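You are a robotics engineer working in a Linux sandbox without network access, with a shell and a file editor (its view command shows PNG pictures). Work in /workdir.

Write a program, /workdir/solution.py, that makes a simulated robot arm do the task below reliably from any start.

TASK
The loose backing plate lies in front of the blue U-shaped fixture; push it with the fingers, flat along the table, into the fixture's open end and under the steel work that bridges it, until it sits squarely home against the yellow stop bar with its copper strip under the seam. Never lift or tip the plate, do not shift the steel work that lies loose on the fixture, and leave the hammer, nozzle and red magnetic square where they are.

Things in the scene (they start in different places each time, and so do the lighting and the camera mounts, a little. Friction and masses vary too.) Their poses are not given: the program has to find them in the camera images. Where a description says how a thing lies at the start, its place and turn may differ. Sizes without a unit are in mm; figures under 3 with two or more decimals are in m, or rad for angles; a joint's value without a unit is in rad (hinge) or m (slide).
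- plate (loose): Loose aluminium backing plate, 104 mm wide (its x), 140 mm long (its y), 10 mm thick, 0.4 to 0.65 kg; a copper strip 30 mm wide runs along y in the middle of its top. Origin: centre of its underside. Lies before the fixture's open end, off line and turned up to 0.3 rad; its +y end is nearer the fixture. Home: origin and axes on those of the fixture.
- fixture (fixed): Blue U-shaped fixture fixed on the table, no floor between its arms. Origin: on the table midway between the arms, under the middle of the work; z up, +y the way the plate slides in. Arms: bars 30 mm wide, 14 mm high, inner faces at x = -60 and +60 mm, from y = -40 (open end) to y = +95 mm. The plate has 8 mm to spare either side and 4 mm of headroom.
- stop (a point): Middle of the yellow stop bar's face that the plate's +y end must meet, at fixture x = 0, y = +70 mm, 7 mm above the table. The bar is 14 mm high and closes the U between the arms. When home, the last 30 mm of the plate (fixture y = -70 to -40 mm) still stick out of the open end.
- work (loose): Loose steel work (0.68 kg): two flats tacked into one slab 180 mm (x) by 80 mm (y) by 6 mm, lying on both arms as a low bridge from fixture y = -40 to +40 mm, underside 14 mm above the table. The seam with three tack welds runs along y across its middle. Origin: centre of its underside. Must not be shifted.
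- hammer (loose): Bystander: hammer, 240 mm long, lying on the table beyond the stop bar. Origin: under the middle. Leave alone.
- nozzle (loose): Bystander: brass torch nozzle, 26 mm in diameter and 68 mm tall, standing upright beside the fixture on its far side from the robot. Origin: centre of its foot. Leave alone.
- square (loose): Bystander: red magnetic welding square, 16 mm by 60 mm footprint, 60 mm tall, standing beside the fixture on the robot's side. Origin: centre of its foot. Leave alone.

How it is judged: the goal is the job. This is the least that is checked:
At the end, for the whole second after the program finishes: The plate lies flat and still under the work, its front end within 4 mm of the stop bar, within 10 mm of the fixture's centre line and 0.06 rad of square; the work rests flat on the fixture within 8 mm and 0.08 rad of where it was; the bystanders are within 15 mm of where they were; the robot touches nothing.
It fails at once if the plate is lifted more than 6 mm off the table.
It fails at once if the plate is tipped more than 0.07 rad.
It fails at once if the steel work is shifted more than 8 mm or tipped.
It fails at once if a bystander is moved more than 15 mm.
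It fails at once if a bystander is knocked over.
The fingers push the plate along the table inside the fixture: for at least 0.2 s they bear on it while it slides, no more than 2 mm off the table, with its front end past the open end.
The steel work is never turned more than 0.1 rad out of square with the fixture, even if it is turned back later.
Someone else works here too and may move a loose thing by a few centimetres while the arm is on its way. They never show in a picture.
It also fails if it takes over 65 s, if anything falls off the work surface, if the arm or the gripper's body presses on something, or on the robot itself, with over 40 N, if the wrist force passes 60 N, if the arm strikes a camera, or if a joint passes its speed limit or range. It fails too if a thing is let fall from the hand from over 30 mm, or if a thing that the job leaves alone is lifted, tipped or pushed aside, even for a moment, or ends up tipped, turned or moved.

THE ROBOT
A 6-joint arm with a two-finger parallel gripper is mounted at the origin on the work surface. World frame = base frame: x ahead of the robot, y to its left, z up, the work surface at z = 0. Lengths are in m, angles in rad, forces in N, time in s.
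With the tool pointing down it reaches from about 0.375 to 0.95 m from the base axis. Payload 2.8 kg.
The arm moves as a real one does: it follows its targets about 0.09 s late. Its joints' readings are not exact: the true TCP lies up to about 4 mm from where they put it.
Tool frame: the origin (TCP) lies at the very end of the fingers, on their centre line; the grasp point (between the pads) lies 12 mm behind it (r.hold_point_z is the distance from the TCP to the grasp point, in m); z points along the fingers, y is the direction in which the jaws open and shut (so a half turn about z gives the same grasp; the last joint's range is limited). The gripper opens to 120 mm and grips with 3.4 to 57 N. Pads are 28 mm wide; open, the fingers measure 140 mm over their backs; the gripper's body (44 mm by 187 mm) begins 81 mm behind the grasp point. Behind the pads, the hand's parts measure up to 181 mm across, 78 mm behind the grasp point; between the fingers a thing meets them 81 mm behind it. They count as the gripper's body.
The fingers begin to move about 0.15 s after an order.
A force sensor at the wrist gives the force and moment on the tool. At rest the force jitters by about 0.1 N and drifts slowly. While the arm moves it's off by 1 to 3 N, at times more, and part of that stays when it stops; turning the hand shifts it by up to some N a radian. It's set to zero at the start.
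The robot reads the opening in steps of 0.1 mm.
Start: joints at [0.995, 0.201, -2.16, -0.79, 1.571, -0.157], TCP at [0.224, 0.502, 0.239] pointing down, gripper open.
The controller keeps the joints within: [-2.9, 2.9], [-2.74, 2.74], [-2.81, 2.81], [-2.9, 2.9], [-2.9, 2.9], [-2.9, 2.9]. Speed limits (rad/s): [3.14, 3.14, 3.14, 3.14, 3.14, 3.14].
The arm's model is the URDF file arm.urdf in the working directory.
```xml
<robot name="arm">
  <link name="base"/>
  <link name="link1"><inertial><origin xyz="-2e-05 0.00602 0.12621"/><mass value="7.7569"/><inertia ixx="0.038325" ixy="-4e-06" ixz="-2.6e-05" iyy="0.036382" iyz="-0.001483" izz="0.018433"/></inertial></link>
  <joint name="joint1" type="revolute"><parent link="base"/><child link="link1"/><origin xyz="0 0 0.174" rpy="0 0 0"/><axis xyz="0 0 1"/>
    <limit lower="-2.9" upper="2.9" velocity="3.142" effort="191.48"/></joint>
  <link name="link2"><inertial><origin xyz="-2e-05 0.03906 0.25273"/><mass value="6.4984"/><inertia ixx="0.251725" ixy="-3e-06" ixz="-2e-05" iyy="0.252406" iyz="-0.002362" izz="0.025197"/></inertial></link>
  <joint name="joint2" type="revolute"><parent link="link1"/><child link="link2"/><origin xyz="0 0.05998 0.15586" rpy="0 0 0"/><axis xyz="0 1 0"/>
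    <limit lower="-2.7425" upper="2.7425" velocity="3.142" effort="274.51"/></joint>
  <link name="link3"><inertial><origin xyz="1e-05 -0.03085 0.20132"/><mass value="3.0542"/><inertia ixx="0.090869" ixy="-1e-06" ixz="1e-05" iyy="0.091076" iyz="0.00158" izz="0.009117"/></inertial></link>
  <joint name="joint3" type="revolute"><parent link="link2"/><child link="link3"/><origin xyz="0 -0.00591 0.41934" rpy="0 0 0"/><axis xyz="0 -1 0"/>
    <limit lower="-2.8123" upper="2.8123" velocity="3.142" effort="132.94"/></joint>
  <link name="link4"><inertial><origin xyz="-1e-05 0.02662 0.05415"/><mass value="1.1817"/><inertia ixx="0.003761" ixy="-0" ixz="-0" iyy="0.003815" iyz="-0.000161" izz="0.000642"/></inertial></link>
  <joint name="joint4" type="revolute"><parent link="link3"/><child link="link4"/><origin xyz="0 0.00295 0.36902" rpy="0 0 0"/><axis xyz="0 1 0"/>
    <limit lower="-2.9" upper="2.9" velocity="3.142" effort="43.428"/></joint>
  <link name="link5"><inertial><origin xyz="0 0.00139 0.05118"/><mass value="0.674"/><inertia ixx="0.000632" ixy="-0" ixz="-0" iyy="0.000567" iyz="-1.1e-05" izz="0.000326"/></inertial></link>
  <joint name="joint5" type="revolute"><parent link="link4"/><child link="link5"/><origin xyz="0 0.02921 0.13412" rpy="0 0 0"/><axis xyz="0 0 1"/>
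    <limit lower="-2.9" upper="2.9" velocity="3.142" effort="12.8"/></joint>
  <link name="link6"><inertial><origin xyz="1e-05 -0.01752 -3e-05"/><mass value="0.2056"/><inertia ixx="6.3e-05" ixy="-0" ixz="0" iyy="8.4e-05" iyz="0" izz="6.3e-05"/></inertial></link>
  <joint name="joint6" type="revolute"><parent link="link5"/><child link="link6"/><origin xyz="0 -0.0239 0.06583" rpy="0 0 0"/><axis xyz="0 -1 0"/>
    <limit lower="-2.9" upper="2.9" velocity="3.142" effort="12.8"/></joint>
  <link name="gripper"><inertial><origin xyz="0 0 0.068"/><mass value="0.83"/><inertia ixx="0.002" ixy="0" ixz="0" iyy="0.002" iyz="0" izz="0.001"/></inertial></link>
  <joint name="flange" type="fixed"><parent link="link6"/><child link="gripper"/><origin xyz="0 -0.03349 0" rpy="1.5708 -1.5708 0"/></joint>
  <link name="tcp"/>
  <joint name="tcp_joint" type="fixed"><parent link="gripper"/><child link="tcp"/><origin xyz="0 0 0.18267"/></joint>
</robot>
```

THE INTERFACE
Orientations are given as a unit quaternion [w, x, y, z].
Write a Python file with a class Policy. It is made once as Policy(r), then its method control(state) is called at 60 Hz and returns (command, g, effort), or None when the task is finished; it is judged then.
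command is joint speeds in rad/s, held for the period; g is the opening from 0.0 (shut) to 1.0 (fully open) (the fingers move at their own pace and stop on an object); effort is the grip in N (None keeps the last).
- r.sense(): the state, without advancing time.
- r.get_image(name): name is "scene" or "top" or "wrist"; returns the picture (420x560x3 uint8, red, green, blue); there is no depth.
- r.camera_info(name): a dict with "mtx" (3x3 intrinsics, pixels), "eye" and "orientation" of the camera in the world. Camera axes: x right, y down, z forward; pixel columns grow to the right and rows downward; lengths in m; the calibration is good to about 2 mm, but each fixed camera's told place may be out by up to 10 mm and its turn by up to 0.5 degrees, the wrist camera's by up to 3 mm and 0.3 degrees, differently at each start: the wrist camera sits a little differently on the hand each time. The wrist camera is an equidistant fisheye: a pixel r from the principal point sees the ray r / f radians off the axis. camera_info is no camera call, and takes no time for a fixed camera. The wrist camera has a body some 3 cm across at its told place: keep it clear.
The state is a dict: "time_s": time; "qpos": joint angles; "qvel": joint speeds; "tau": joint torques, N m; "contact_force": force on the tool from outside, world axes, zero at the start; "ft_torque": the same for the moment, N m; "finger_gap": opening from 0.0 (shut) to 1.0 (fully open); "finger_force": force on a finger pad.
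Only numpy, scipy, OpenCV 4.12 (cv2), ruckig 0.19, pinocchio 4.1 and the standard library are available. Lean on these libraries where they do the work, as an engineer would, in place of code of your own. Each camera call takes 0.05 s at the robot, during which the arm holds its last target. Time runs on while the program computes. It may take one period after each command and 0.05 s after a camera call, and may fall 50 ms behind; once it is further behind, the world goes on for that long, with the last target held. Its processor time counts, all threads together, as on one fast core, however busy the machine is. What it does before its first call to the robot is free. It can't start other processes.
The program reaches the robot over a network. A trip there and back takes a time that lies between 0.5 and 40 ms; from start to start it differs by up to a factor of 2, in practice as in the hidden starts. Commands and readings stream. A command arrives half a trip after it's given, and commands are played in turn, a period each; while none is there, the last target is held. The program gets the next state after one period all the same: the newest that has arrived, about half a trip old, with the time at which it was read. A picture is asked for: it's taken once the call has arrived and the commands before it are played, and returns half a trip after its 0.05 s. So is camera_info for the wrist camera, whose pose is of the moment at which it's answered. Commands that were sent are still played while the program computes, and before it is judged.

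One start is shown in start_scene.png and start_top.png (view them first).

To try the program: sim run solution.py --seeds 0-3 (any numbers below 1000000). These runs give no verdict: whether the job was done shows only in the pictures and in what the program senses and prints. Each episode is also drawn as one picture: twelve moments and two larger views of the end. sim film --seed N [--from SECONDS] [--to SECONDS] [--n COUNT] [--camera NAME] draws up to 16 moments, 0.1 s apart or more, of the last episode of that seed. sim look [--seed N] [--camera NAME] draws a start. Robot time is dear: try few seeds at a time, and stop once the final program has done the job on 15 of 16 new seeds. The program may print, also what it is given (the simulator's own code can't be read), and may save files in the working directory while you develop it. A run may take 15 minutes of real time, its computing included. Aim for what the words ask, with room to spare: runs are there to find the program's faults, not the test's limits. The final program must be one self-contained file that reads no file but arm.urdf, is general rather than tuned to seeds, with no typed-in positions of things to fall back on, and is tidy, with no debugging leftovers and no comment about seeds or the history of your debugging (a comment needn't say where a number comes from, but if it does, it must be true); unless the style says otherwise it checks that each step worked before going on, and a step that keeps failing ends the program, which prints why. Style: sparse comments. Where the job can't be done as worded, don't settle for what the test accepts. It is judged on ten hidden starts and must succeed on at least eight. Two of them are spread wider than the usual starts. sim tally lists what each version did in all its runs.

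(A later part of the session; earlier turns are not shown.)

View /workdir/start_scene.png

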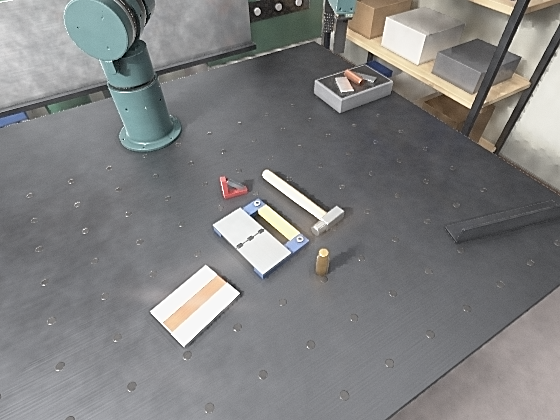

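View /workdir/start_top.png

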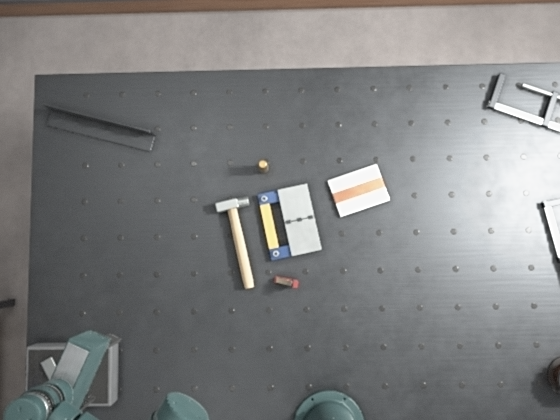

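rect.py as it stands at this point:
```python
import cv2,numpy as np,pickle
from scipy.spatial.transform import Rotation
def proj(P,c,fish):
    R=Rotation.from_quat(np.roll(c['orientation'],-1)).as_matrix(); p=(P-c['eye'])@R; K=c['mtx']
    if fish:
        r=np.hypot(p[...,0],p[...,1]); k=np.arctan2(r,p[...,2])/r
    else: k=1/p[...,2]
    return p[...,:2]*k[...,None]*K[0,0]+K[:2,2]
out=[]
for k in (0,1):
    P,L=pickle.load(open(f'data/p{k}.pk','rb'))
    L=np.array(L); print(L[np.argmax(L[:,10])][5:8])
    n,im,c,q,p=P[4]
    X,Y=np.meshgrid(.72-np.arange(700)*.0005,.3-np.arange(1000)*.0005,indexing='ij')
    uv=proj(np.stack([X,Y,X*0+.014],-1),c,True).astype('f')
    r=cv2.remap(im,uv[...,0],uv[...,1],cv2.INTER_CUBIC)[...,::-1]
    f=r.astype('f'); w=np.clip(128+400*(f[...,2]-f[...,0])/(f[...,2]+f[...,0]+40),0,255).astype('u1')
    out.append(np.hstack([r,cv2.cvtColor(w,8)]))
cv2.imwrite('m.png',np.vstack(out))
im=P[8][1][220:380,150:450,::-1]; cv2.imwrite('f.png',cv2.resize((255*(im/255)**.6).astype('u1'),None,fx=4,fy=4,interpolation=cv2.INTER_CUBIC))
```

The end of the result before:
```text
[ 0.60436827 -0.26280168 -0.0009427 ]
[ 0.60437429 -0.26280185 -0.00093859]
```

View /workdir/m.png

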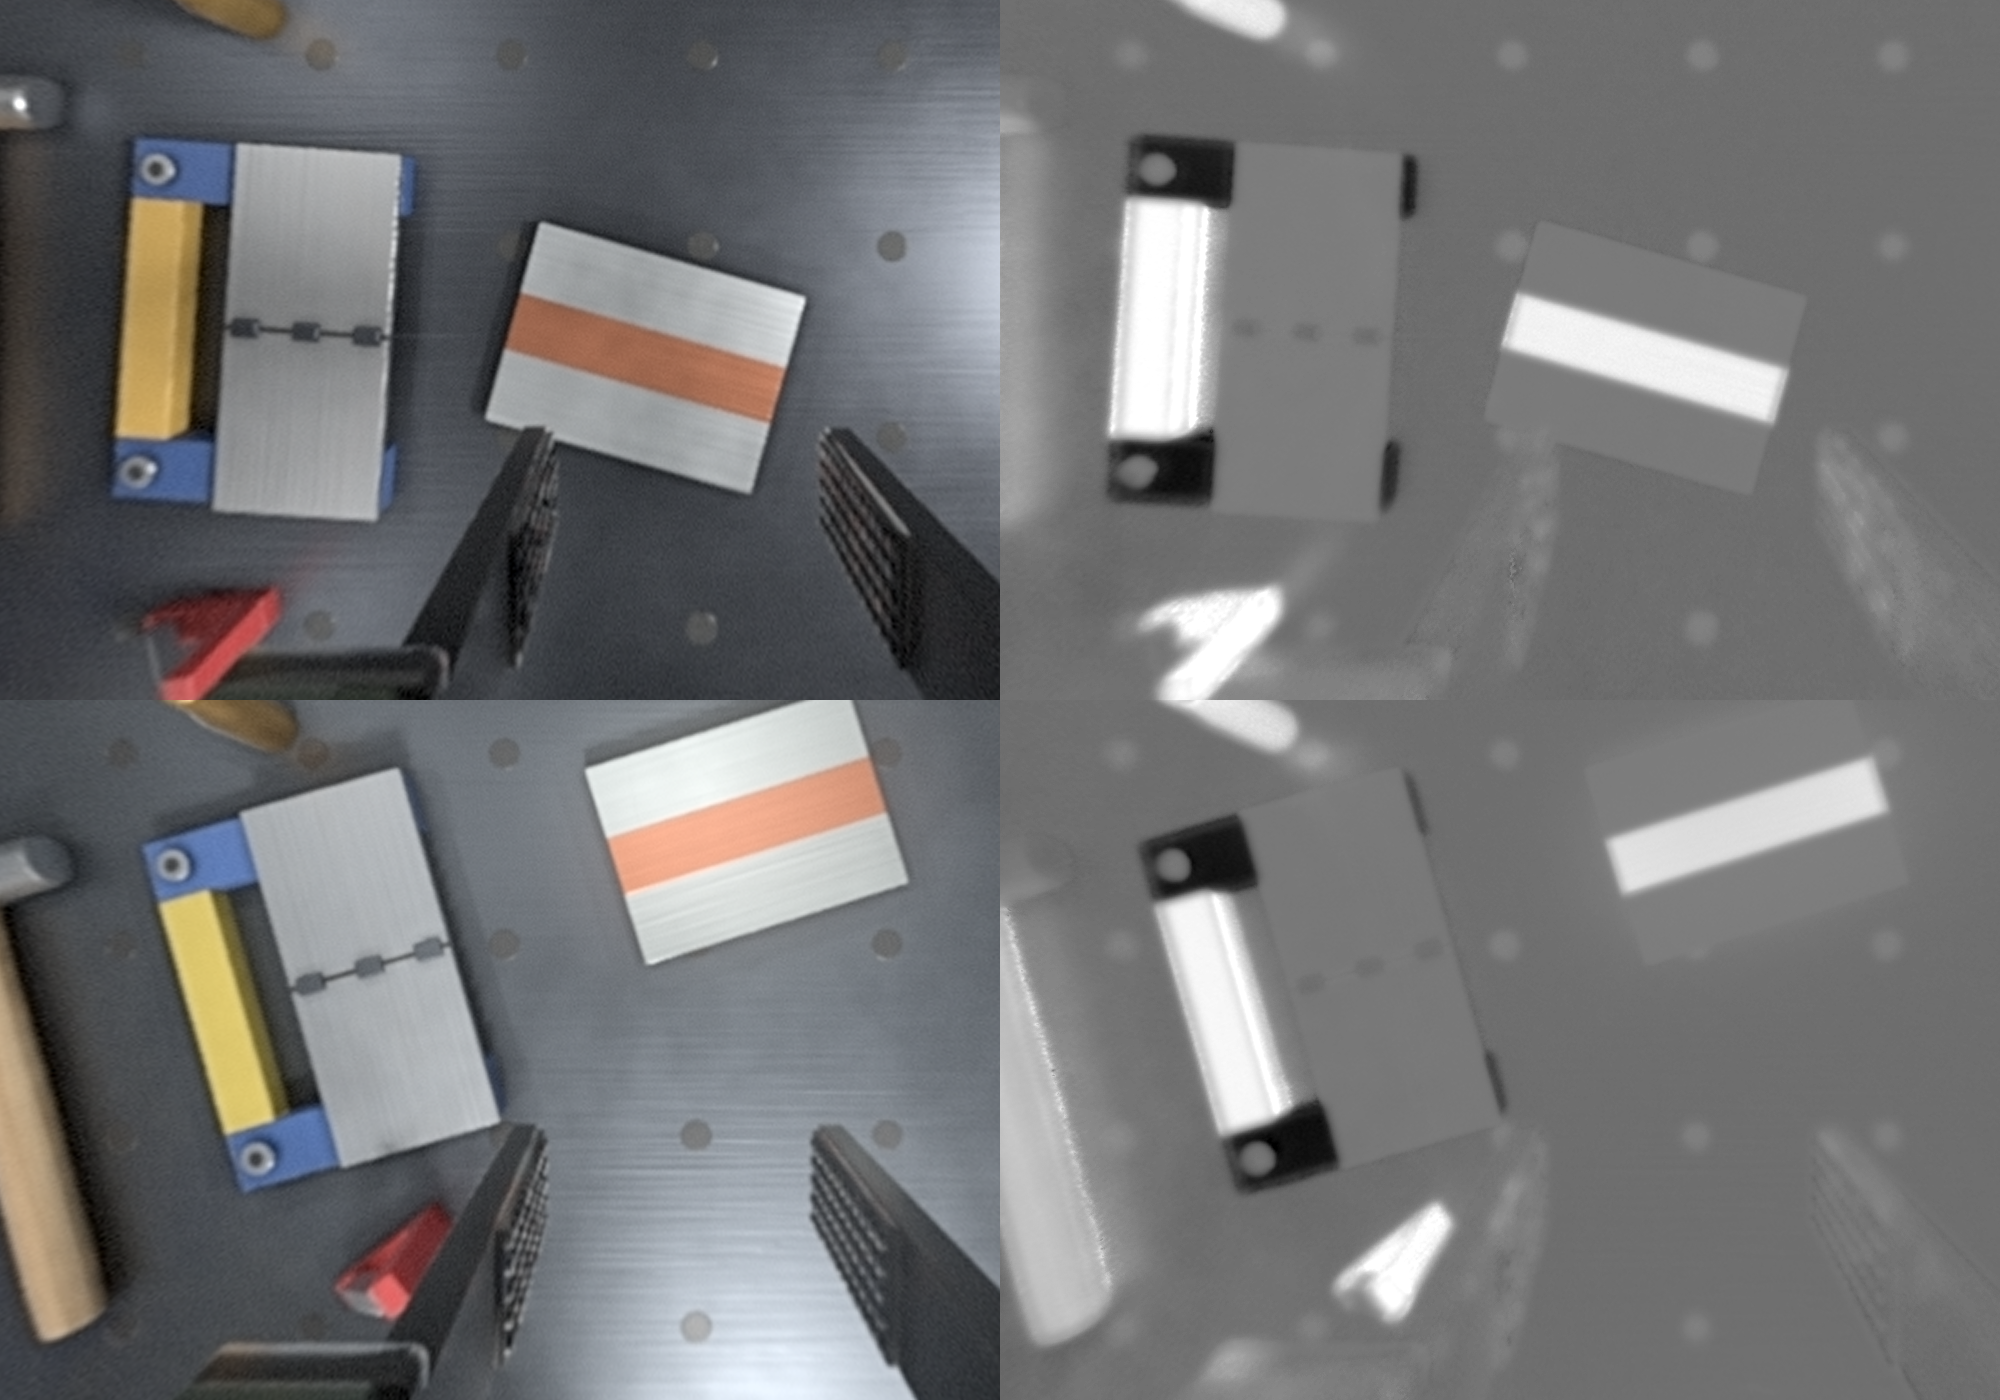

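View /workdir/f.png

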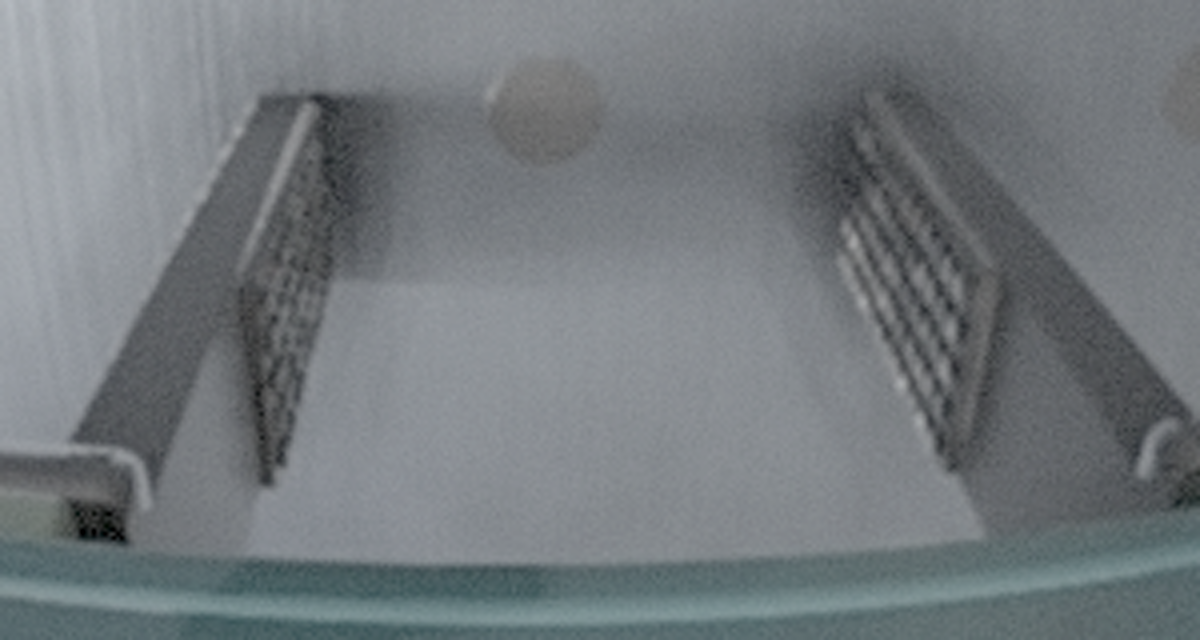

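```bash
cd /workdir; cat > solution.py <<'E'
"""Push the backing plate home under the steel work.

The spread fingers push on a long side of the plate to square and centre it, then on
its rear end until it meets the stop bar. Planar poses are arrays (x, y, angle).
"""
from collections import deque, namedtuple
from itertools import product

import cv2
import numpy as np
import pinocchio as pin
from ruckig import InputParameter, Ruckig, Trajectory
from scipy.spatial.transform import Rotation

DT = 1 / 60
LAG_TICKS = 8
LAST_START_S = 49.0

HALF_WIDTH, HALF_LENGTH, PLATE_TOP = 0.052, 0.070, 0.010
MOUTH_Y, MOUTH_HALF_WIDTH, FIXTURE_TOP = -0.040, 0.060, 0.014

OPENING = 0.6
FINGER_INNER = OPENING * 0.060
FINGER_OUTER = FINGER_INNER + 0.010
FINGER_HALF_WIDTH = 0.014
STANDOFF = 0.012
TIP_CLEARANCE = 0.0035
HOVER_Z, TRAVEL_Z, LOOK_HEIGHTS = 0.035, 0.10, (0.17, 0.24, 0.32)

FAST, PUSH, SLOW, CREEP = 0.4, 0.04, 0.015, 0.007
JAM_N, SEAT_N, TOUCH_N = 13.0, 6.0, 3.0
SQUARING_TRAVEL = 0.09  # sideways travel allowed per radian of skew
MAX_STEER = 0.15

WARM, LIGHT = 0, 1
MIN_SLOPE = np.array([0.012, 0.04])  # per pixel, by channel


class Halt(Exception):
    """The job cannot go on."""


class Retry(Exception):
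    """This push is given up; look again and plan anew."""


def wrap(angle):
    return (angle + np.pi) % (2 * np.pi) - np.pi


def turn(angle, xy):
    c, s = np.cos(angle), np.sin(angle)
    return np.asarray(xy) @ np.array([[c, s], [-s, c]])


def to_world(frame, xy):
    return frame[:2] + turn(frame[2], xy)


def to_local(frame, xy):
    return turn(-frame[2], np.asarray(xy) - frame[:2])


def relative(frame, pose):
    return np.r_[to_local(frame, pose[:2]), wrap(pose[2] - frame[2])]


def at_height(xy, z):
    return np.concatenate([xy, np.broadcast_to(z, xy.shape[:-1])[..., None]], axis=-1)


def grid(x0, x1, y0, y1, step):
    return np.stack(np.meshgrid(np.arange(x0, x1, step), np.arange(y0, y1, step)), axis=-1)


def describe(pose):
    return f"x {pose[0] * 1e3:+.1f} mm, y {pose[1] * 1e3:+.1f} mm, turn {pose[2]:+.3f} rad"


# ---------------------------------------------------------------- vision

Edges = namedtuple("Edges", "xy z normal channel")
Fit = namedtuple("Fit", "pose share count rise")


def edge_model(segments):
    """Sample (start, end, z, rising direction, channel) segments, mirrored in x."""
    rows = []
    for (start, end, z, rising, channel), side in product(segments, (1, -1)):
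        count = int(np.linalg.norm(np.subtract(end, start)) / 0.003) + 1
        for x, y in np.linspace(start, end, count):
            rows.append(((side * x, y), z, (side * rising[0], rising[1]), channel))
    return Edges(*map(np.array, zip(*rows)))


PLATE = edge_model([
    ((0.015, -0.066), (0.015, 0.066), PLATE_TOP, (-1, 0), WARM),
    ((0.001, 0.070), (0.011, 0.070), PLATE_TOP, (0, -1), WARM),
    ((0.001, -0.070), (0.011, -0.070), PLATE_TOP, (0, 1), WARM),
    ((0.052, -0.066), (0.052, 0.066), PLATE_TOP, (-1, 0), LIGHT),
    ((0.019, 0.070), (0.048, 0.070), PLATE_TOP, (0, -1), LIGHT),
    ((0.019, -0.070), (0.048, -0.070), PLATE_TOP, (0, 1), LIGHT),
])
FIXTURE = edge_model([
    ((0.002, 0.095), (0.056, 0.095), FIXTURE_TOP, (0, -1), WARM),
    ((0.064, 0.095), (0.086, 0.095), FIXTURE_TOP, (0, 1), WARM),
    ((0.060, 0.074), (0.060, 0.092), FIXTURE_TOP, (-1, 0), WARM),
    ((0.090, 0.048), (0.090, 0.092), FIXTURE_TOP, (1, 0), WARM),
    ((0.065, 0.040), (0.085, 0.040), FIXTURE_TOP + 0.006, (0, -1), WARM),
])


class View:
    """One picture as a warm-cool and a brightness channel, NaN where the hand hides it."""

    def __init__(self, image, info, fisheye=False, rise=0.0, hand=()):
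        self.mtx, self.fisheye = info["mtx"], fisheye
        self.eye = info["eye"] + [0, 0, rise]
        self.rot = Rotation.from_quat(np.roll(info["orientation"], -1)).as_matrix()
        red, green, blue = cv2.split(cv2.GaussianBlur(image.astype(np.float32), (0, 0), 0.7))
        self.channels = cv2.merge([(red - blue) / (red + blue + 40), np.log(red + green + blue + 30)])
        hidden = np.zeros(image.shape[:2], np.uint8)
        for part in hand:
            cv2.fillConvexPoly(hidden, cv2.convexHull(self.project(part + [0, 0, rise]).astype(np.int32)), 1)
        self.channels[hidden > 0] = np.nan

    def project(self, points):
        p = (points - self.eye) @ self.rot
        radius = np.hypot(p[..., 0], p[..., 1]) + 1e-9
        gain = np.arctan2(radius, p[..., 2]) / radius if self.fisheye else 1 / np.maximum(p[..., 2], 1e-3)
        return p[..., :2] * gain[..., None] * np.diag(self.mtx)[:2] + self.mtx[:2, 2]

    def sample(self, xy, z):
        uv = self.project(at_height(xy, z)).astype(np.float32)
        return cv2.remap(self.channels, uv, None, cv2.INTER_LINEAR, borderValue=(np.nan,) * 4)

    def bars(self, frame, extent):
        """Warm, bar-shaped patches within an extent of a frame, as (pose, length)."""
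        step = 0.002
        warm = np.nan_to_num(self.sample(to_world(frame, grid(*extent, step)), PLATE_TOP)[..., WARM])
        for level in (0.05, 0.11, 0.2):
            contours, _ = cv2.findContours((warm > level).astype(np.uint8), cv2.RETR_EXTERNAL,
                                           cv2.CHAIN_APPROX_SIMPLE)
            for centre, size, degrees in map(cv2.minAreaRect, contours):
                if 0.015 < min(size) * step < 0.05 and 0.04 < max(size) * step < 0.17:
                    angle = np.radians(degrees) - (np.pi / 2 if size[0] > size[1] else 0)
                    xy = to_world(frame, np.multiply(centre, step) + extent[::2])
                    yield np.r_[xy, frame[2] + angle], max(size) * step

    def fit(self, model, pose, covered=None, free_height=False):
        """Pull a model's edges onto the picture's. Share and count are of the colour edges
        that agree; rise is how much higher than told the camera seems to be."""
        pose, scale = np.array(pose, float), 1.0
        nadir = self.eye[:2]
        pixel = np.linalg.norm(self.eye - [*pose[:2], 0]) / self.mtx[0, 0]
        rows = np.arange(len(model.z))
        for reach in (0.011, 0.007, 0.004, 0.003):
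            xy, normal = to_world(pose, model.xy), turn(pose[2], model.normal)
            half = int(max(2 * reach / pixel, 6))
            offsets = np.arange(-half, half + 1) * pixel / 2
            lines = xy[:, None] + offsets[:, None] * normal[:, None]
            profile = self.sample(nadir + (lines - nadir) * scale, model.z[:, None])[rows, :, model.channel]
            slope = profile[:, 2:] - profile[:, :-2]
            seen = np.isfinite(slope[:, half - 4:half + 3]).all(axis=1)
            if covered:
                seen &= ~covered(xy)
            slope = np.nan_to_num(slope)
            peak = slope[:, 1:-1].argmax(axis=1) + 1
            before, top, after = (slope[rows, peak + k] for k in (-1, 0, 1))
            nudge = np.clip((after - before) / np.maximum(2 * (2 * top - before - after), 1e-6), -1, 1)
            miss = offsets[peak + 1] + nudge * pixel / 2
            found = seen & (top > MIN_SLOPE[model.channel])
            arm = xy - pose[:2]
            jacobian = np.c_[normal, arm[:, 0] * normal[:, 1] - arm[:, 1] * normal[:, 0],
                             free_height * np.sum((xy - nadir) * normal, axis=1)]
            damping = np.diag([0.02, 0.02, 1e-5, 1e-5])
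            delta = np.zeros(4)
            for softness in np.geomspace(max(reach, pixel), pixel / 2, 6):
                weight = found / (1 + ((miss - jacobian @ delta) / softness) ** 2)
                delta = np.linalg.solve(jacobian.T * weight @ jacobian + damping, jacobian.T @ (weight * miss))
            pose += delta[:3]
            scale *= 1 + delta[3]
        colour = model.channel == WARM
        count = np.sum(colour & found & (np.abs(miss - jacobian @ delta) < max(1.3 * pixel, 0.0012)))
        return Fit(pose, count / max(np.sum(colour & seen), 1), count, self.eye[2] * (1 / scale - 1))


def best(fits, min_count):
    good = [f for f in fits if f.share > 0.6 and f.count >= min_count]
    return max(good, key=lambda f: f.count * f.share, default=None)


def find_fixture(view, frame, extent):
    guesses = []
    for (bar, _), side in product(view.bars(frame, extent), (1, -1)):
        angle = bar[2] + side * np.pi / 2
        guesses.append(np.r_[bar[:2] - turn(angle, (0, 0.081)), angle])
    return best((view.fit(FIXTURE, guess) for guess in guesses), 60)


def under_work(fixture):
    def covered(xy):
        x, y = to_local(fixture, xy).T
        return (np.abs(x) < 0.1) & (y > -0.047) & ((y < 0.052) | (y > 0.065))
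    return covered


def find_plate(view, fixture, guesses=()):
    guesses = list(guesses)
    for bar, length in view.bars(fixture, (-0.26, 0.26, -0.48, -0.03)):
        skew = wrap(2 * (bar[2] - fixture[2])) / 2
        if abs(skew) < 1.0:
            angle = fixture[2] + skew
            guesses.append(np.r_[bar[:2] + turn(angle, (0, HALF_LENGTH - length / 2)), angle])
    return best((view.fit(PLATE, guess, under_work(fixture)) for guess in guesses), 18)


# ---------------------------------------------------------------- motion

class Arm:
    """Moves the downward-pointing tool through (x, y, z, yaw); motions yield joint speeds."""

    def __init__(self):
        self.model = pin.buildModelFromUrdf("arm.urdf")
        self.data = self.model.createData()
        self.tcp = self.model.getFrameId("tcp")
        self.state = None

    def begin(self):
        self.q = np.array(self.state["qpos"])
        self.history = deque([self.q] * LAG_TICKS, maxlen=LAG_TICKS)
        tool = self.tool()
        self.target = np.r_[tool.translation, np.arctan2(tool.rotation[1, 0], tool.rotation[0, 0])]

    def fk(self, q):
        pin.framesForwardKinematics(self.model, self.data, q)
        return self.data.oMf[self.tcp].copy()

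    def tool(self):
        return self.fk(np.asarray(self.state["qpos"]))

    def force(self):
        return np.array(self.state["contact_force"])

    def ik(self, target):
        c, s = np.cos(target[3]), np.sin(target[3])
        rotation, q = np.array([[c, s, 0], [s, -c, 0], [0, 0, -1]]), self.q
        for _ in range(3):
            tool = self.fk(q)
            error = np.r_[target[:3] - tool.translation, pin.log3(rotation @ tool.rotation.T)]
            jacobian = pin.computeFrameJacobian(self.model, self.data, q, self.tcp, pin.LOCAL_WORLD_ALIGNED)
            q = q + np.linalg.solve(jacobian, error)
        if np.any(np.abs(q) > self.model.upperPositionLimit - 0.03):
            raise Halt("the next move is out of the arm's reach")
        return q

    def step(self, target):
        speed = (self.ik(target) - self.q) / DT
        speed /= max(1, np.abs(speed).max() / 2.4)
        self.q, self.target = self.q + speed * DT, target
        # In slow motion, integrate away the joints' standing error.
        if np.abs(self.q - self.history[0]).max() < 0.15 * LAG_TICKS * DT:
            speed = speed + np.clip(1.5 * (self.history[0] - self.state["qpos"]), -0.01, 0.01)
        self.history.append(self.q)
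        return speed

    def hold(self, seconds):
        for _ in range(round(seconds / DT)):
            yield self.step(self.target)

    def move(self, xy=None, z=None, yaw=None, speed=FAST, until=None):
        """Straight move. Returns True if until() cut it short."""
        start, goal = self.target, self.target.copy()
        for index, value in ((slice(2), xy), (2, z), (3, yaw)):
            if value is not None:
                goal[index] = value
        length = max(np.linalg.norm(goal[:3] - start[:3]), 0.22 * abs(goal[3] - start[3]), 1e-6)
        plan, trajectory = InputParameter(1), Trajectory(1)
        plan.target_position = [length]
        plan.max_velocity, plan.max_acceleration, plan.max_jerk = [speed], [min(1.2, 6 * speed)], [8.0]
        Ruckig(1).calculate(plan, trajectory)
        for t in np.arange(DT, trajectory.duration + DT, DT):
            if until and until():
                yield from self.stop_here()
                return True
            done = trajectory.at_time(min(t, trajectory.duration))[0][0] / length
            yield self.step(start + done * (goal - start))
        return False

    def stop_here(self):
        """Take back the lead that the target has over the arm."""
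        for target in np.linspace(self.target, np.r_[self.tool().translation, self.target[3]], 4)[1:]:
            yield self.step(target)

    def hand_parts(self):
        """Corners of boxes around the two fingers and the gripper's body."""
        finger = ((-0.018, 0.018), (FINGER_INNER - 0.004, FINGER_OUTER + 0.004), (-0.09, 0.0))
        boxes = [np.array(list(product(*finger))) * [1, side, 1] for side in (1, -1)]
        boxes.append(np.array(list(product((-0.03, 0.025), np.linspace(-0.1, 0.1, 5), (-0.092, -0.17)))))
        tool = self.tool()
        return [box @ tool.rotation.T + tool.translation for box in boxes]


def usable_yaw(yaw, xy, limit):
    """The yaw, or its half turn if it lies further than limit from the arm's bearing."""
    bearing = np.arctan2(xy[1], xy[0])
    offset = wrap(yaw - bearing)
    return bearing + (offset if abs(offset) <= limit else wrap(offset + np.pi))


# ---------------------------------------------------------------- the job

class Policy:
    def __init__(self, r):
        cv2.setNumThreads(1)
        self.r = r
        self.arm = Arm()
        self.fixture = self.plate = self.overview = self.table_z = None
        self.camera_rise = 0.0
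        self.side_trim = 0.0
        self.job = self.run()

    def control(self, state):
        self.arm.state = state
        speeds = next(self.job, None)
        return None if speeds is None else (speeds, OPENING, None)

    def say(self, text):
        print(f"[{self.arm.state['time_s']:5.1f} s] {text}")

    def run(self):
        self.arm.begin()
        try:
            self.survey()
            yield from self.seat_plate()
        except Halt as reason:
            self.say(f"Stopped, job not done: {reason}")
            if self.arm.target[2] < TRAVEL_Z:
                yield from self.arm.move(z=TRAVEL_Z, speed=0.1)
        yield from self.arm.hold(0.2)

    def seat_plate(self):
        setbacks, aim = 0, None
        while True:
            yield from self.look()
            x, y, skew = pose = relative(self.fixture, self.plate)
            self.say(f"Plate at {describe(pose)}")
            if y > -0.0025 and abs(x) < 0.0085 and abs(skew) < 0.04:
                self.say("The plate is home.")
                return
            if self.arm.state["time_s"] > LAST_START_S:
                raise Halt("no time is left for another push")
            if aim is not None and abs(skew) < 0.03 and abs(x - aim) < 0.008:
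                self.side_trim += aim - x
            aim = None
            gap = MOUTH_Y - y - HALF_LENGTH
            rear_x = x + HALF_LENGTH * np.sin(skew)
            lined_up = abs(skew) < 0.05 and abs(rear_x) < 0.004 + np.clip(0.08 * (gap - 0.015), 0, 0.004)
            try:
                if lined_up or gap < -0.004:
                    yield from self.push_home()
                else:
                    aim = yield from self.push_sideways()
            except Retry as reason:
                self.say(f"Push given up: {reason}")
                setbacks += 1
                if setbacks > 3:
                    raise Halt(f"pushes keep failing ({reason})")

    def survey(self):
        for name in ("top", "scene", "top"):
            view = View(self.r.get_image(name), self.r.camera_info(name))
            fixture = find_fixture(view, np.zeros(3), (0.25, 0.95, -0.5, 0.5))
            if fixture:
                plate = find_plate(view, fixture.pose)
                self.fixture, self.plate = fixture.pose, plate.pose if plate else None
                return
        raise Halt("the fixed cameras do not show the fixture")

    def wrist_view(self):
        yield from self.arm.hold(0.3)
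        image = self.r.get_image("wrist")
        return View(image, self.r.camera_info("wrist"), True, self.camera_rise, self.arm.hand_parts())

    def look(self):
        """Measure fixture and plate in one wrist picture, so that camera errors cancel."""
        arm = self.arm
        if arm.target[2] < TRAVEL_Z:
            yield from arm.move(z=TRAVEL_Z)
        guesses = [] if self.plate is None else [self.plate]
        x, y = to_local(self.fixture, guesses[0][:2]) if guesses else (0, 2 * MOUTH_Y - HALF_LENGTH)
        centre = to_world(self.fixture, (x / 2, min(y / 2, -0.06)))
        yaw = usable_yaw(self.fixture[2], centre, np.pi / 2)
        for height in LOOK_HEIGHTS:
            yield from arm.move(centre - turn(yaw, (0.06, 0)), height, yaw)
            view = yield from self.wrist_view()
            fixture = find_fixture(view, self.fixture, (-0.14, 0.14, 0.0, 0.17))
            if not fixture:
                continue
            rise = view.fit(FIXTURE, fixture.pose, free_height=True).rise
            rise = np.clip(self.camera_rise + rise, -0.008, 0.008) - self.camera_rise
            self.camera_rise += rise
            view.eye[2] += rise
            self.fixture = view.fit(FIXTURE, fixture.pose).pose
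            plate = find_plate(view, self.fixture, guesses)
            if plate:
                self.plate, self.overview = plate.pose, view
                return
        raise Halt("the wrist camera does not show both the fixture and the plate")

    def sight_plate(self, expected):
        """The plate from close by; it must lie about where it is expected."""
        view = yield from self.wrist_view()
        fit = best([view.fit(PLATE, expected, under_work(self.fixture))], 10)
        if fit is None:
            raise Retry("the plate is not where it was")
        error = relative(expected, fit.pose)
        if np.hypot(*error[:2]) > 0.010 or abs(error[2]) > 0.06:
            raise Retry("the plate has moved")
        return fit.pose

    def free_spot(self, spots, heading):
        """The first spot with nothing red or brass around the fingers."""
        footprint = grid(-0.03, 0.03, -FINGER_OUTER - 0.012, FINGER_OUTER + 0.012, 0.002)
        for spot in spots:
            xy = to_world(np.r_[spot, heading], footprint)
            off_plate = np.any(np.abs(to_local(self.plate, xy)) > (HALF_WIDTH, HALF_LENGTH + 0.005), axis=-1)
            if np.sum(off_plate & (self.overview.sample(xy, PLATE_TOP)[..., WARM] > 0.2)) < 10:
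                return spot
        raise Halt("something stands where the fingers have to go")

    def set_down(self, xy, heading):
        """Lower the fingers beside the plate. Returns the fixture's pose as the camera
        would report it from there, carried over by the plate, which both pictures show."""
        arm = self.arm
        yield from arm.move(xy, TRAVEL_Z, usable_yaw(heading, xy, 2.5))
        yield from arm.move(z=HOVER_Z)
        yield from self.sight_plate(self.plate)
        rest = arm.force()

        def touching():
            return arm.force()[2] - rest[2] > TOUCH_N

        yield from arm.move(z=0.018, speed=0.1)
        if self.table_z is None:
            yield from arm.move(z=0.006, speed=SLOW, until=touching)
            if not (yield from arm.move(z=-0.008, speed=CREEP, until=touching)):
                raise Retry("the fingers did not feel the table")
            if arm.target[2] > 0.0055:
                raise Retry("the fingers came down on something")
            self.table_z = arm.target[2]
            yield from arm.move(z=self.table_z + TIP_CLEARANCE, speed=PUSH)
        elif (yield from arm.move(z=self.table_z + TIP_CLEARANCE, speed=SLOW, until=touching)):
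            raise Retry("the fingers came down on something")
        plate = yield from self.sight_plate(self.plate)
        return self.fixture + np.r_[plate[:2] - self.plate[:2], 0]

    def slide(self, shift, speed, rest):
        """Move the fingers by shift, in the fixture's axes, unless the plate jams."""
        arm = self.arm
        goal = arm.target[:2] + turn(self.fixture[2], shift)
        if (yield from arm.move(goal, speed=speed, until=lambda: np.linalg.norm(arm.force() - rest) > JAM_N)):
            raise Retry("the plate jammed")

    def with_release(self, push, heading):
        """Run a push; however it ends, draw the fingers back level before they rise."""
        setback = None
        try:
            yield from push
        except Retry as reason:
            setback = reason
        yield from self.arm.move(self.arm.target[:2] - turn(heading, (STANDOFF, 0)), speed=0.08)
        yield from self.arm.hold(0.1)
        if setback:
            raise setback

    def push_sideways(self):
        """Square and centre the plate by its long side. Returns the x aimed for."""
        x, y, skew = relative(self.fixture, self.plate)
        way = -1.0 if x > 0 else 1.0
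        aim = x + way * max(abs(x), SQUARING_TRAVEL * abs(skew))
        heading = self.fixture[2] + (0 if way > 0 else np.pi)
        # Fingers centred on the side's middle, clear of where it leans out the most.
        side_x, side_y = (x, y) + turn(skew, (-way * HALF_WIDTH, 0))
        back = FINGER_HALF_WIDTH + STANDOFF + FINGER_OUTER * abs(np.tan(skew))
        spots = [to_world(self.fixture, (side_x - way * back, (y + side_y) / 2 - s)) for s in (0, 0.01, 0.02)]
        frame = yield from self.set_down(self.free_spot(spots, heading), heading)

        end_x = aim + self.side_trim - way * (HALF_WIDTH + FINGER_HALF_WIDTH)
        travel = end_x - to_local(frame, self.arm.target[:2])[0]
        # A plate close to the fixture is steered away from it.
        gap = MOUTH_Y - y - HALF_LENGTH - HALF_WIDTH * abs(skew)
        retreat = np.clip(0.025 - gap, 0, MAX_STEER * abs(travel))
        speed = PUSH if gap > 0.015 else SLOW
        self.plate = np.r_[to_world(self.fixture, (aim, y)), self.fixture[2]]
        yield from self.with_release(self.shove((travel, -retreat), speed), heading)
        return aim

    def shove(self, shift, speed):
        yield from self.slide(shift, speed, self.arm.force())
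        yield from self.arm.hold(0.25)

    def push_home(self):
        heading = self.fixture[2] + np.pi / 2
        skew = relative(self.fixture, self.plate)[2]
        back = FINGER_HALF_WIDTH + STANDOFF + FINGER_OUTER * abs(np.tan(skew))
        spot = to_world(self.plate, (0, -HALF_LENGTH)) - turn(heading, (back, 0))
        frame = yield from self.set_down(self.free_spot([spot], heading), heading)
        yield from self.with_release(self.drive_in(frame), heading)

    def drive_in(self, frame):
        arm = self.arm
        rest = arm.force()
        x, y, skew = relative(self.fixture, self.plate)
        x += HALF_LENGTH * np.sin(skew)
        at_mouth = MOUTH_Y - HALF_LENGTH

        lead = y - HALF_LENGTH - FINGER_HALF_WIDTH - to_local(frame, arm.target[:2])[1]
        yield from self.slide((0, lead), SLOW if abs(y - at_mouth) < 0.01 else PUSH, rest)
        for goal, speed in ((at_mouth - 0.010, PUSH), (at_mouth + 0.008, SLOW), (-0.055, PUSH), (-0.007, PUSH)):
            if goal - y < 0.002:
                continue
            steer = np.clip(-x, -MAX_STEER * (goal - y), MAX_STEER * (goal - y))
            yield from self.slide((steer, goal - y), speed, rest)
            self.plate = np.r_[to_world(frame, (x + steer, goal)), frame[2]]
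            self.plate = yield from self.sight_plate(self.plate)
            x, y, skew = relative(frame, self.plate)
            front_x = x - HALF_LENGTH * np.sin(skew)
            if y < at_mouth and abs(front_x) > MOUTH_HALF_WIDTH - HALF_WIDTH - 0.0025:
                raise Retry("the plate is not in line with the opening")

        heading = turn(frame[2], (0, 1))
        sliding = np.clip((rest - arm.force())[:2] @ heading, 2.0, 6.0)
        self.plate = frame
        if not (yield from arm.move(arm.target[:2] + heading * (0.008 - y), speed=CREEP,
                                    until=lambda: (rest - arm.force())[:2] @ heading > sliding + SEAT_N)):
            raise Retry("the stop bar was not felt")
        yield from arm.hold(0.2)
E
cat > off.py <<'E'
import pickle,time,glob,numpy as np,cv2
from solution import *
np.set_printoptions(precision=4,suppress=True,linewidth=200)
arm=Arm()
for k in (0,1):
    P,L=pickle.load(open(f'data/p{k}.pk','rb'))
    for i in (0,1,4):
        n,im,c,q,p=P[i]; arm.state={'qpos':q}
        t=time.time()
        v=View(im,c,n=='wrist',0,arm.hand_parts() if n=='wrist' else ())
        f=find_fixture(v,np.zeros(3),(0.25, 0.95, -0.5, 0.5)); print(n,f)
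        if f:
            pl=find_plate(v,f.pose); print('   ',pl, pl and relative(f.pose,pl.pose),time.time()-t)
            print('   rise',v.fit(FIXTURE,f.pose,free_height=True).rise,pl and v.fit(PLATE,pl.pose,free_height=True).rise)
    for i in (3,5,6):
        n,im,c,q,p=P[i]; arm.state={'qpos':q}
        v=View(im,c,True,0,arm.hand_parts()); print(i,v.fit(PLATE,pl.pose))
    im=im.copy(); im[np.isnan(v.channels[...,0])]//=2; im[np.isnan(v.channels[...,0]),0]+=80; cv2.imwrite('m.png',im[...,::-1])
arm.q=np.array([-0.2,0.42,-2.26,-1.1,1.57,-0.2])
for z in (0,.1,.17):
  arm.q=np.array([-0.2,0.42,-2.26,-1.1,1.57,-0.2])
  for x in np.arange(.54,.28,-.02):
    try: arm.q=arm.ik(np.array([x,0,z,0]))
    except Halt: break
  print(z,x,arm.q)
E
python3 off.py
```

View /workdir/m.png

```text
top Fit(pose=array([ 0.5661,  0.1551, -0.0671]), share=np.float64(0.6696428571428571), count=np.int64(75), rise=np.float64(0.0))
    Fit(pose=array([ 0.5541, -0.017 , -0.2743]), share=np.float64(0.9433962264150944), count=np.int64(100), rise=np.float64(0.0)) [-0.0005 -0.1725 -0.2072] 0.06961536407470703
   rise -0.06865808240841033 -0.0350149436752904
scene None
wrist Fit(pose=array([ 0.5557,  0.1467, -0.0665]), share=np.float64(0.6160714285714286), count=np.int64(69), rise=np.float64(0.0))
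    Fit(pose=array([ 0.5403, -0.0224, -0.2814]), share=np.float64(0.7358490566037735), count=np.int64(78), rise=np.float64(0.0)) [-0.004  -0.1698 -0.215 ] 0.05571150779724121
   rise -0.006673408041762876 -0.002915300567196491
3 Fit(pose=array([ 0.5432, -0.0239, -0.2757]), share=np.float64(0.8490566037735849), count=np.int64(90), rise=np.float64(0.0))
5 Fit(pose=array([ 0.543 , -0.0251, -0.2787]), share=np.float64(0.9230769230769231), count=np.int64(48), rise=np.float64(0.0))
6 Fit(pose=array([ 0.5403, -0.0224, -0.2814]), share=np.float64(0.0), count=np.int64(0), rise=np.float64(0.0))
top Fit(pose=array([0.5847, 0.1314, 0.2834]), share=np.float64(0.7678571428571429), count=np.int64(86), rise=np.float64(0.0))
    None None 0.03591561317443848
   rise -0.06222090914989245 None
scene Fit(pose=array([0.5929, 0.1129, 0.285 ]), share=np.float64(0.7053571428571429), count=np.int64(79), rise=np.float64(0.0))
    Fit(pose=array([ 0.667 , -0.0755,  0.3058]), share=np.float64(0.9905660377358491), count=np.int64(105), rise=np.float64(0.0)) [ 0.0181 -0.2016  0.0208] 0.058037519454956055
   rise -0.02741845569232009 0.0020976990542999016
wrist None
3 Fit(pose=array([ 0.6565, -0.0777,  0.3019]), share=np.float64(1.0), count=np.int64(89), rise=np.float64(0.0))
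5 Fit(pose=array([ 0.6565, -0.0782,  0.3035]), share=np.float64(0.9887640449438202), count=np.int64(88), rise=np.float64(0.0))
6 Fit(pose=array([ 0.6565, -0.078 ,  0.3042]), share=np.float64(1.0), count=np.int64(33), rise=np.float64(0.0))
0 0.31999999999999984 [-0.2564  1.1186 -2.7609 -2.3087  1.5708 -0.2564]
0.1 0.33999999999999986 [-0.2419  0.4489 -2.7806 -1.6587  1.5708 -0.2419]
0.17 0.31999999999999984 [-0.2564 -0.0414 -2.7754 -1.1631  1.5708 -0.2564]
```

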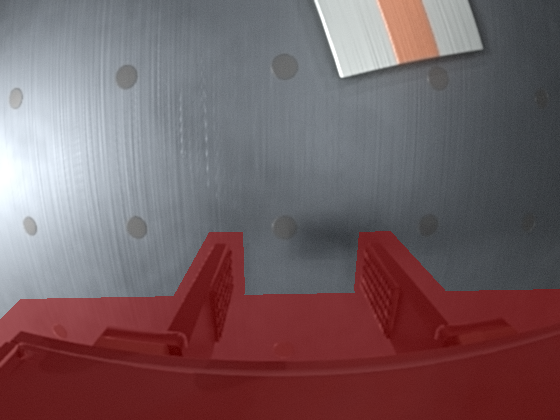

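```bash
cd /workdir; cat > res.py <<'E'
import pickle,numpy as np,cv2
from solution import *
arm=Arm(); out=[]
for k,F,PL in ((0,[0.5557,0.1467,-0.0665],[0.5403,-0.0224,-0.2814]),(1,[0.582,0.111,0.284],[0.6565,-0.078,0.303])):
    P,L=pickle.load(open(f'data/p{k}.pk','rb'))
    n,im,c,q,p=P[4]; arm.state={'qpos':q}
    v=View(im,c,True,0,arm.hand_parts()[:2]); row=[]
    for M,g in ((FIXTURE,F),(PLATE,PL)):
        f=v.fit(M,g); print(f)
        G=grid(-.11,.11,-.08,.11,.00025)
        uv=v.project(at_height(to_world(f.pose,G),M.z[0])).astype('f')
        r=cv2.remap(im,uv,None,cv2.INTER_CUBIC)[...,::-1].copy()
        for xy in M.xy: cv2.circle(r,tuple(np.round((xy+[.11,.08])/.00025).astype(int).tolist()),1,(0,255,0),-1)
        row.append(r)
    out.append(np.hstack(row))
cv2.imwrite('m.png',np.vstack(out))
E
python3 res.py
```

View /workdir/m.png

```text
Fit(pose=array([ 0.55561464,  0.14673439, -0.06670383]), share=np.float64(0.6339285714285714), count=np.int64(71), rise=np.float64(0.0))
Fit(pose=array([ 0.54035636, -0.02242376, -0.28145763]), share=np.float64(0.7169811320754716), count=np.int64(76), rise=np.float64(0.0))
Fit(pose=array([0.58545037, 0.11551835, 0.27701611]), share=np.float64(0.5625), count=np.int64(63), rise=np.float64(0.0))
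Fit(pose=array([ 0.65782225, -0.07389818,  0.30408342]), share=np.float64(0.9622641509433962), count=np.int64(102), rise=np.float64(0.0))
```

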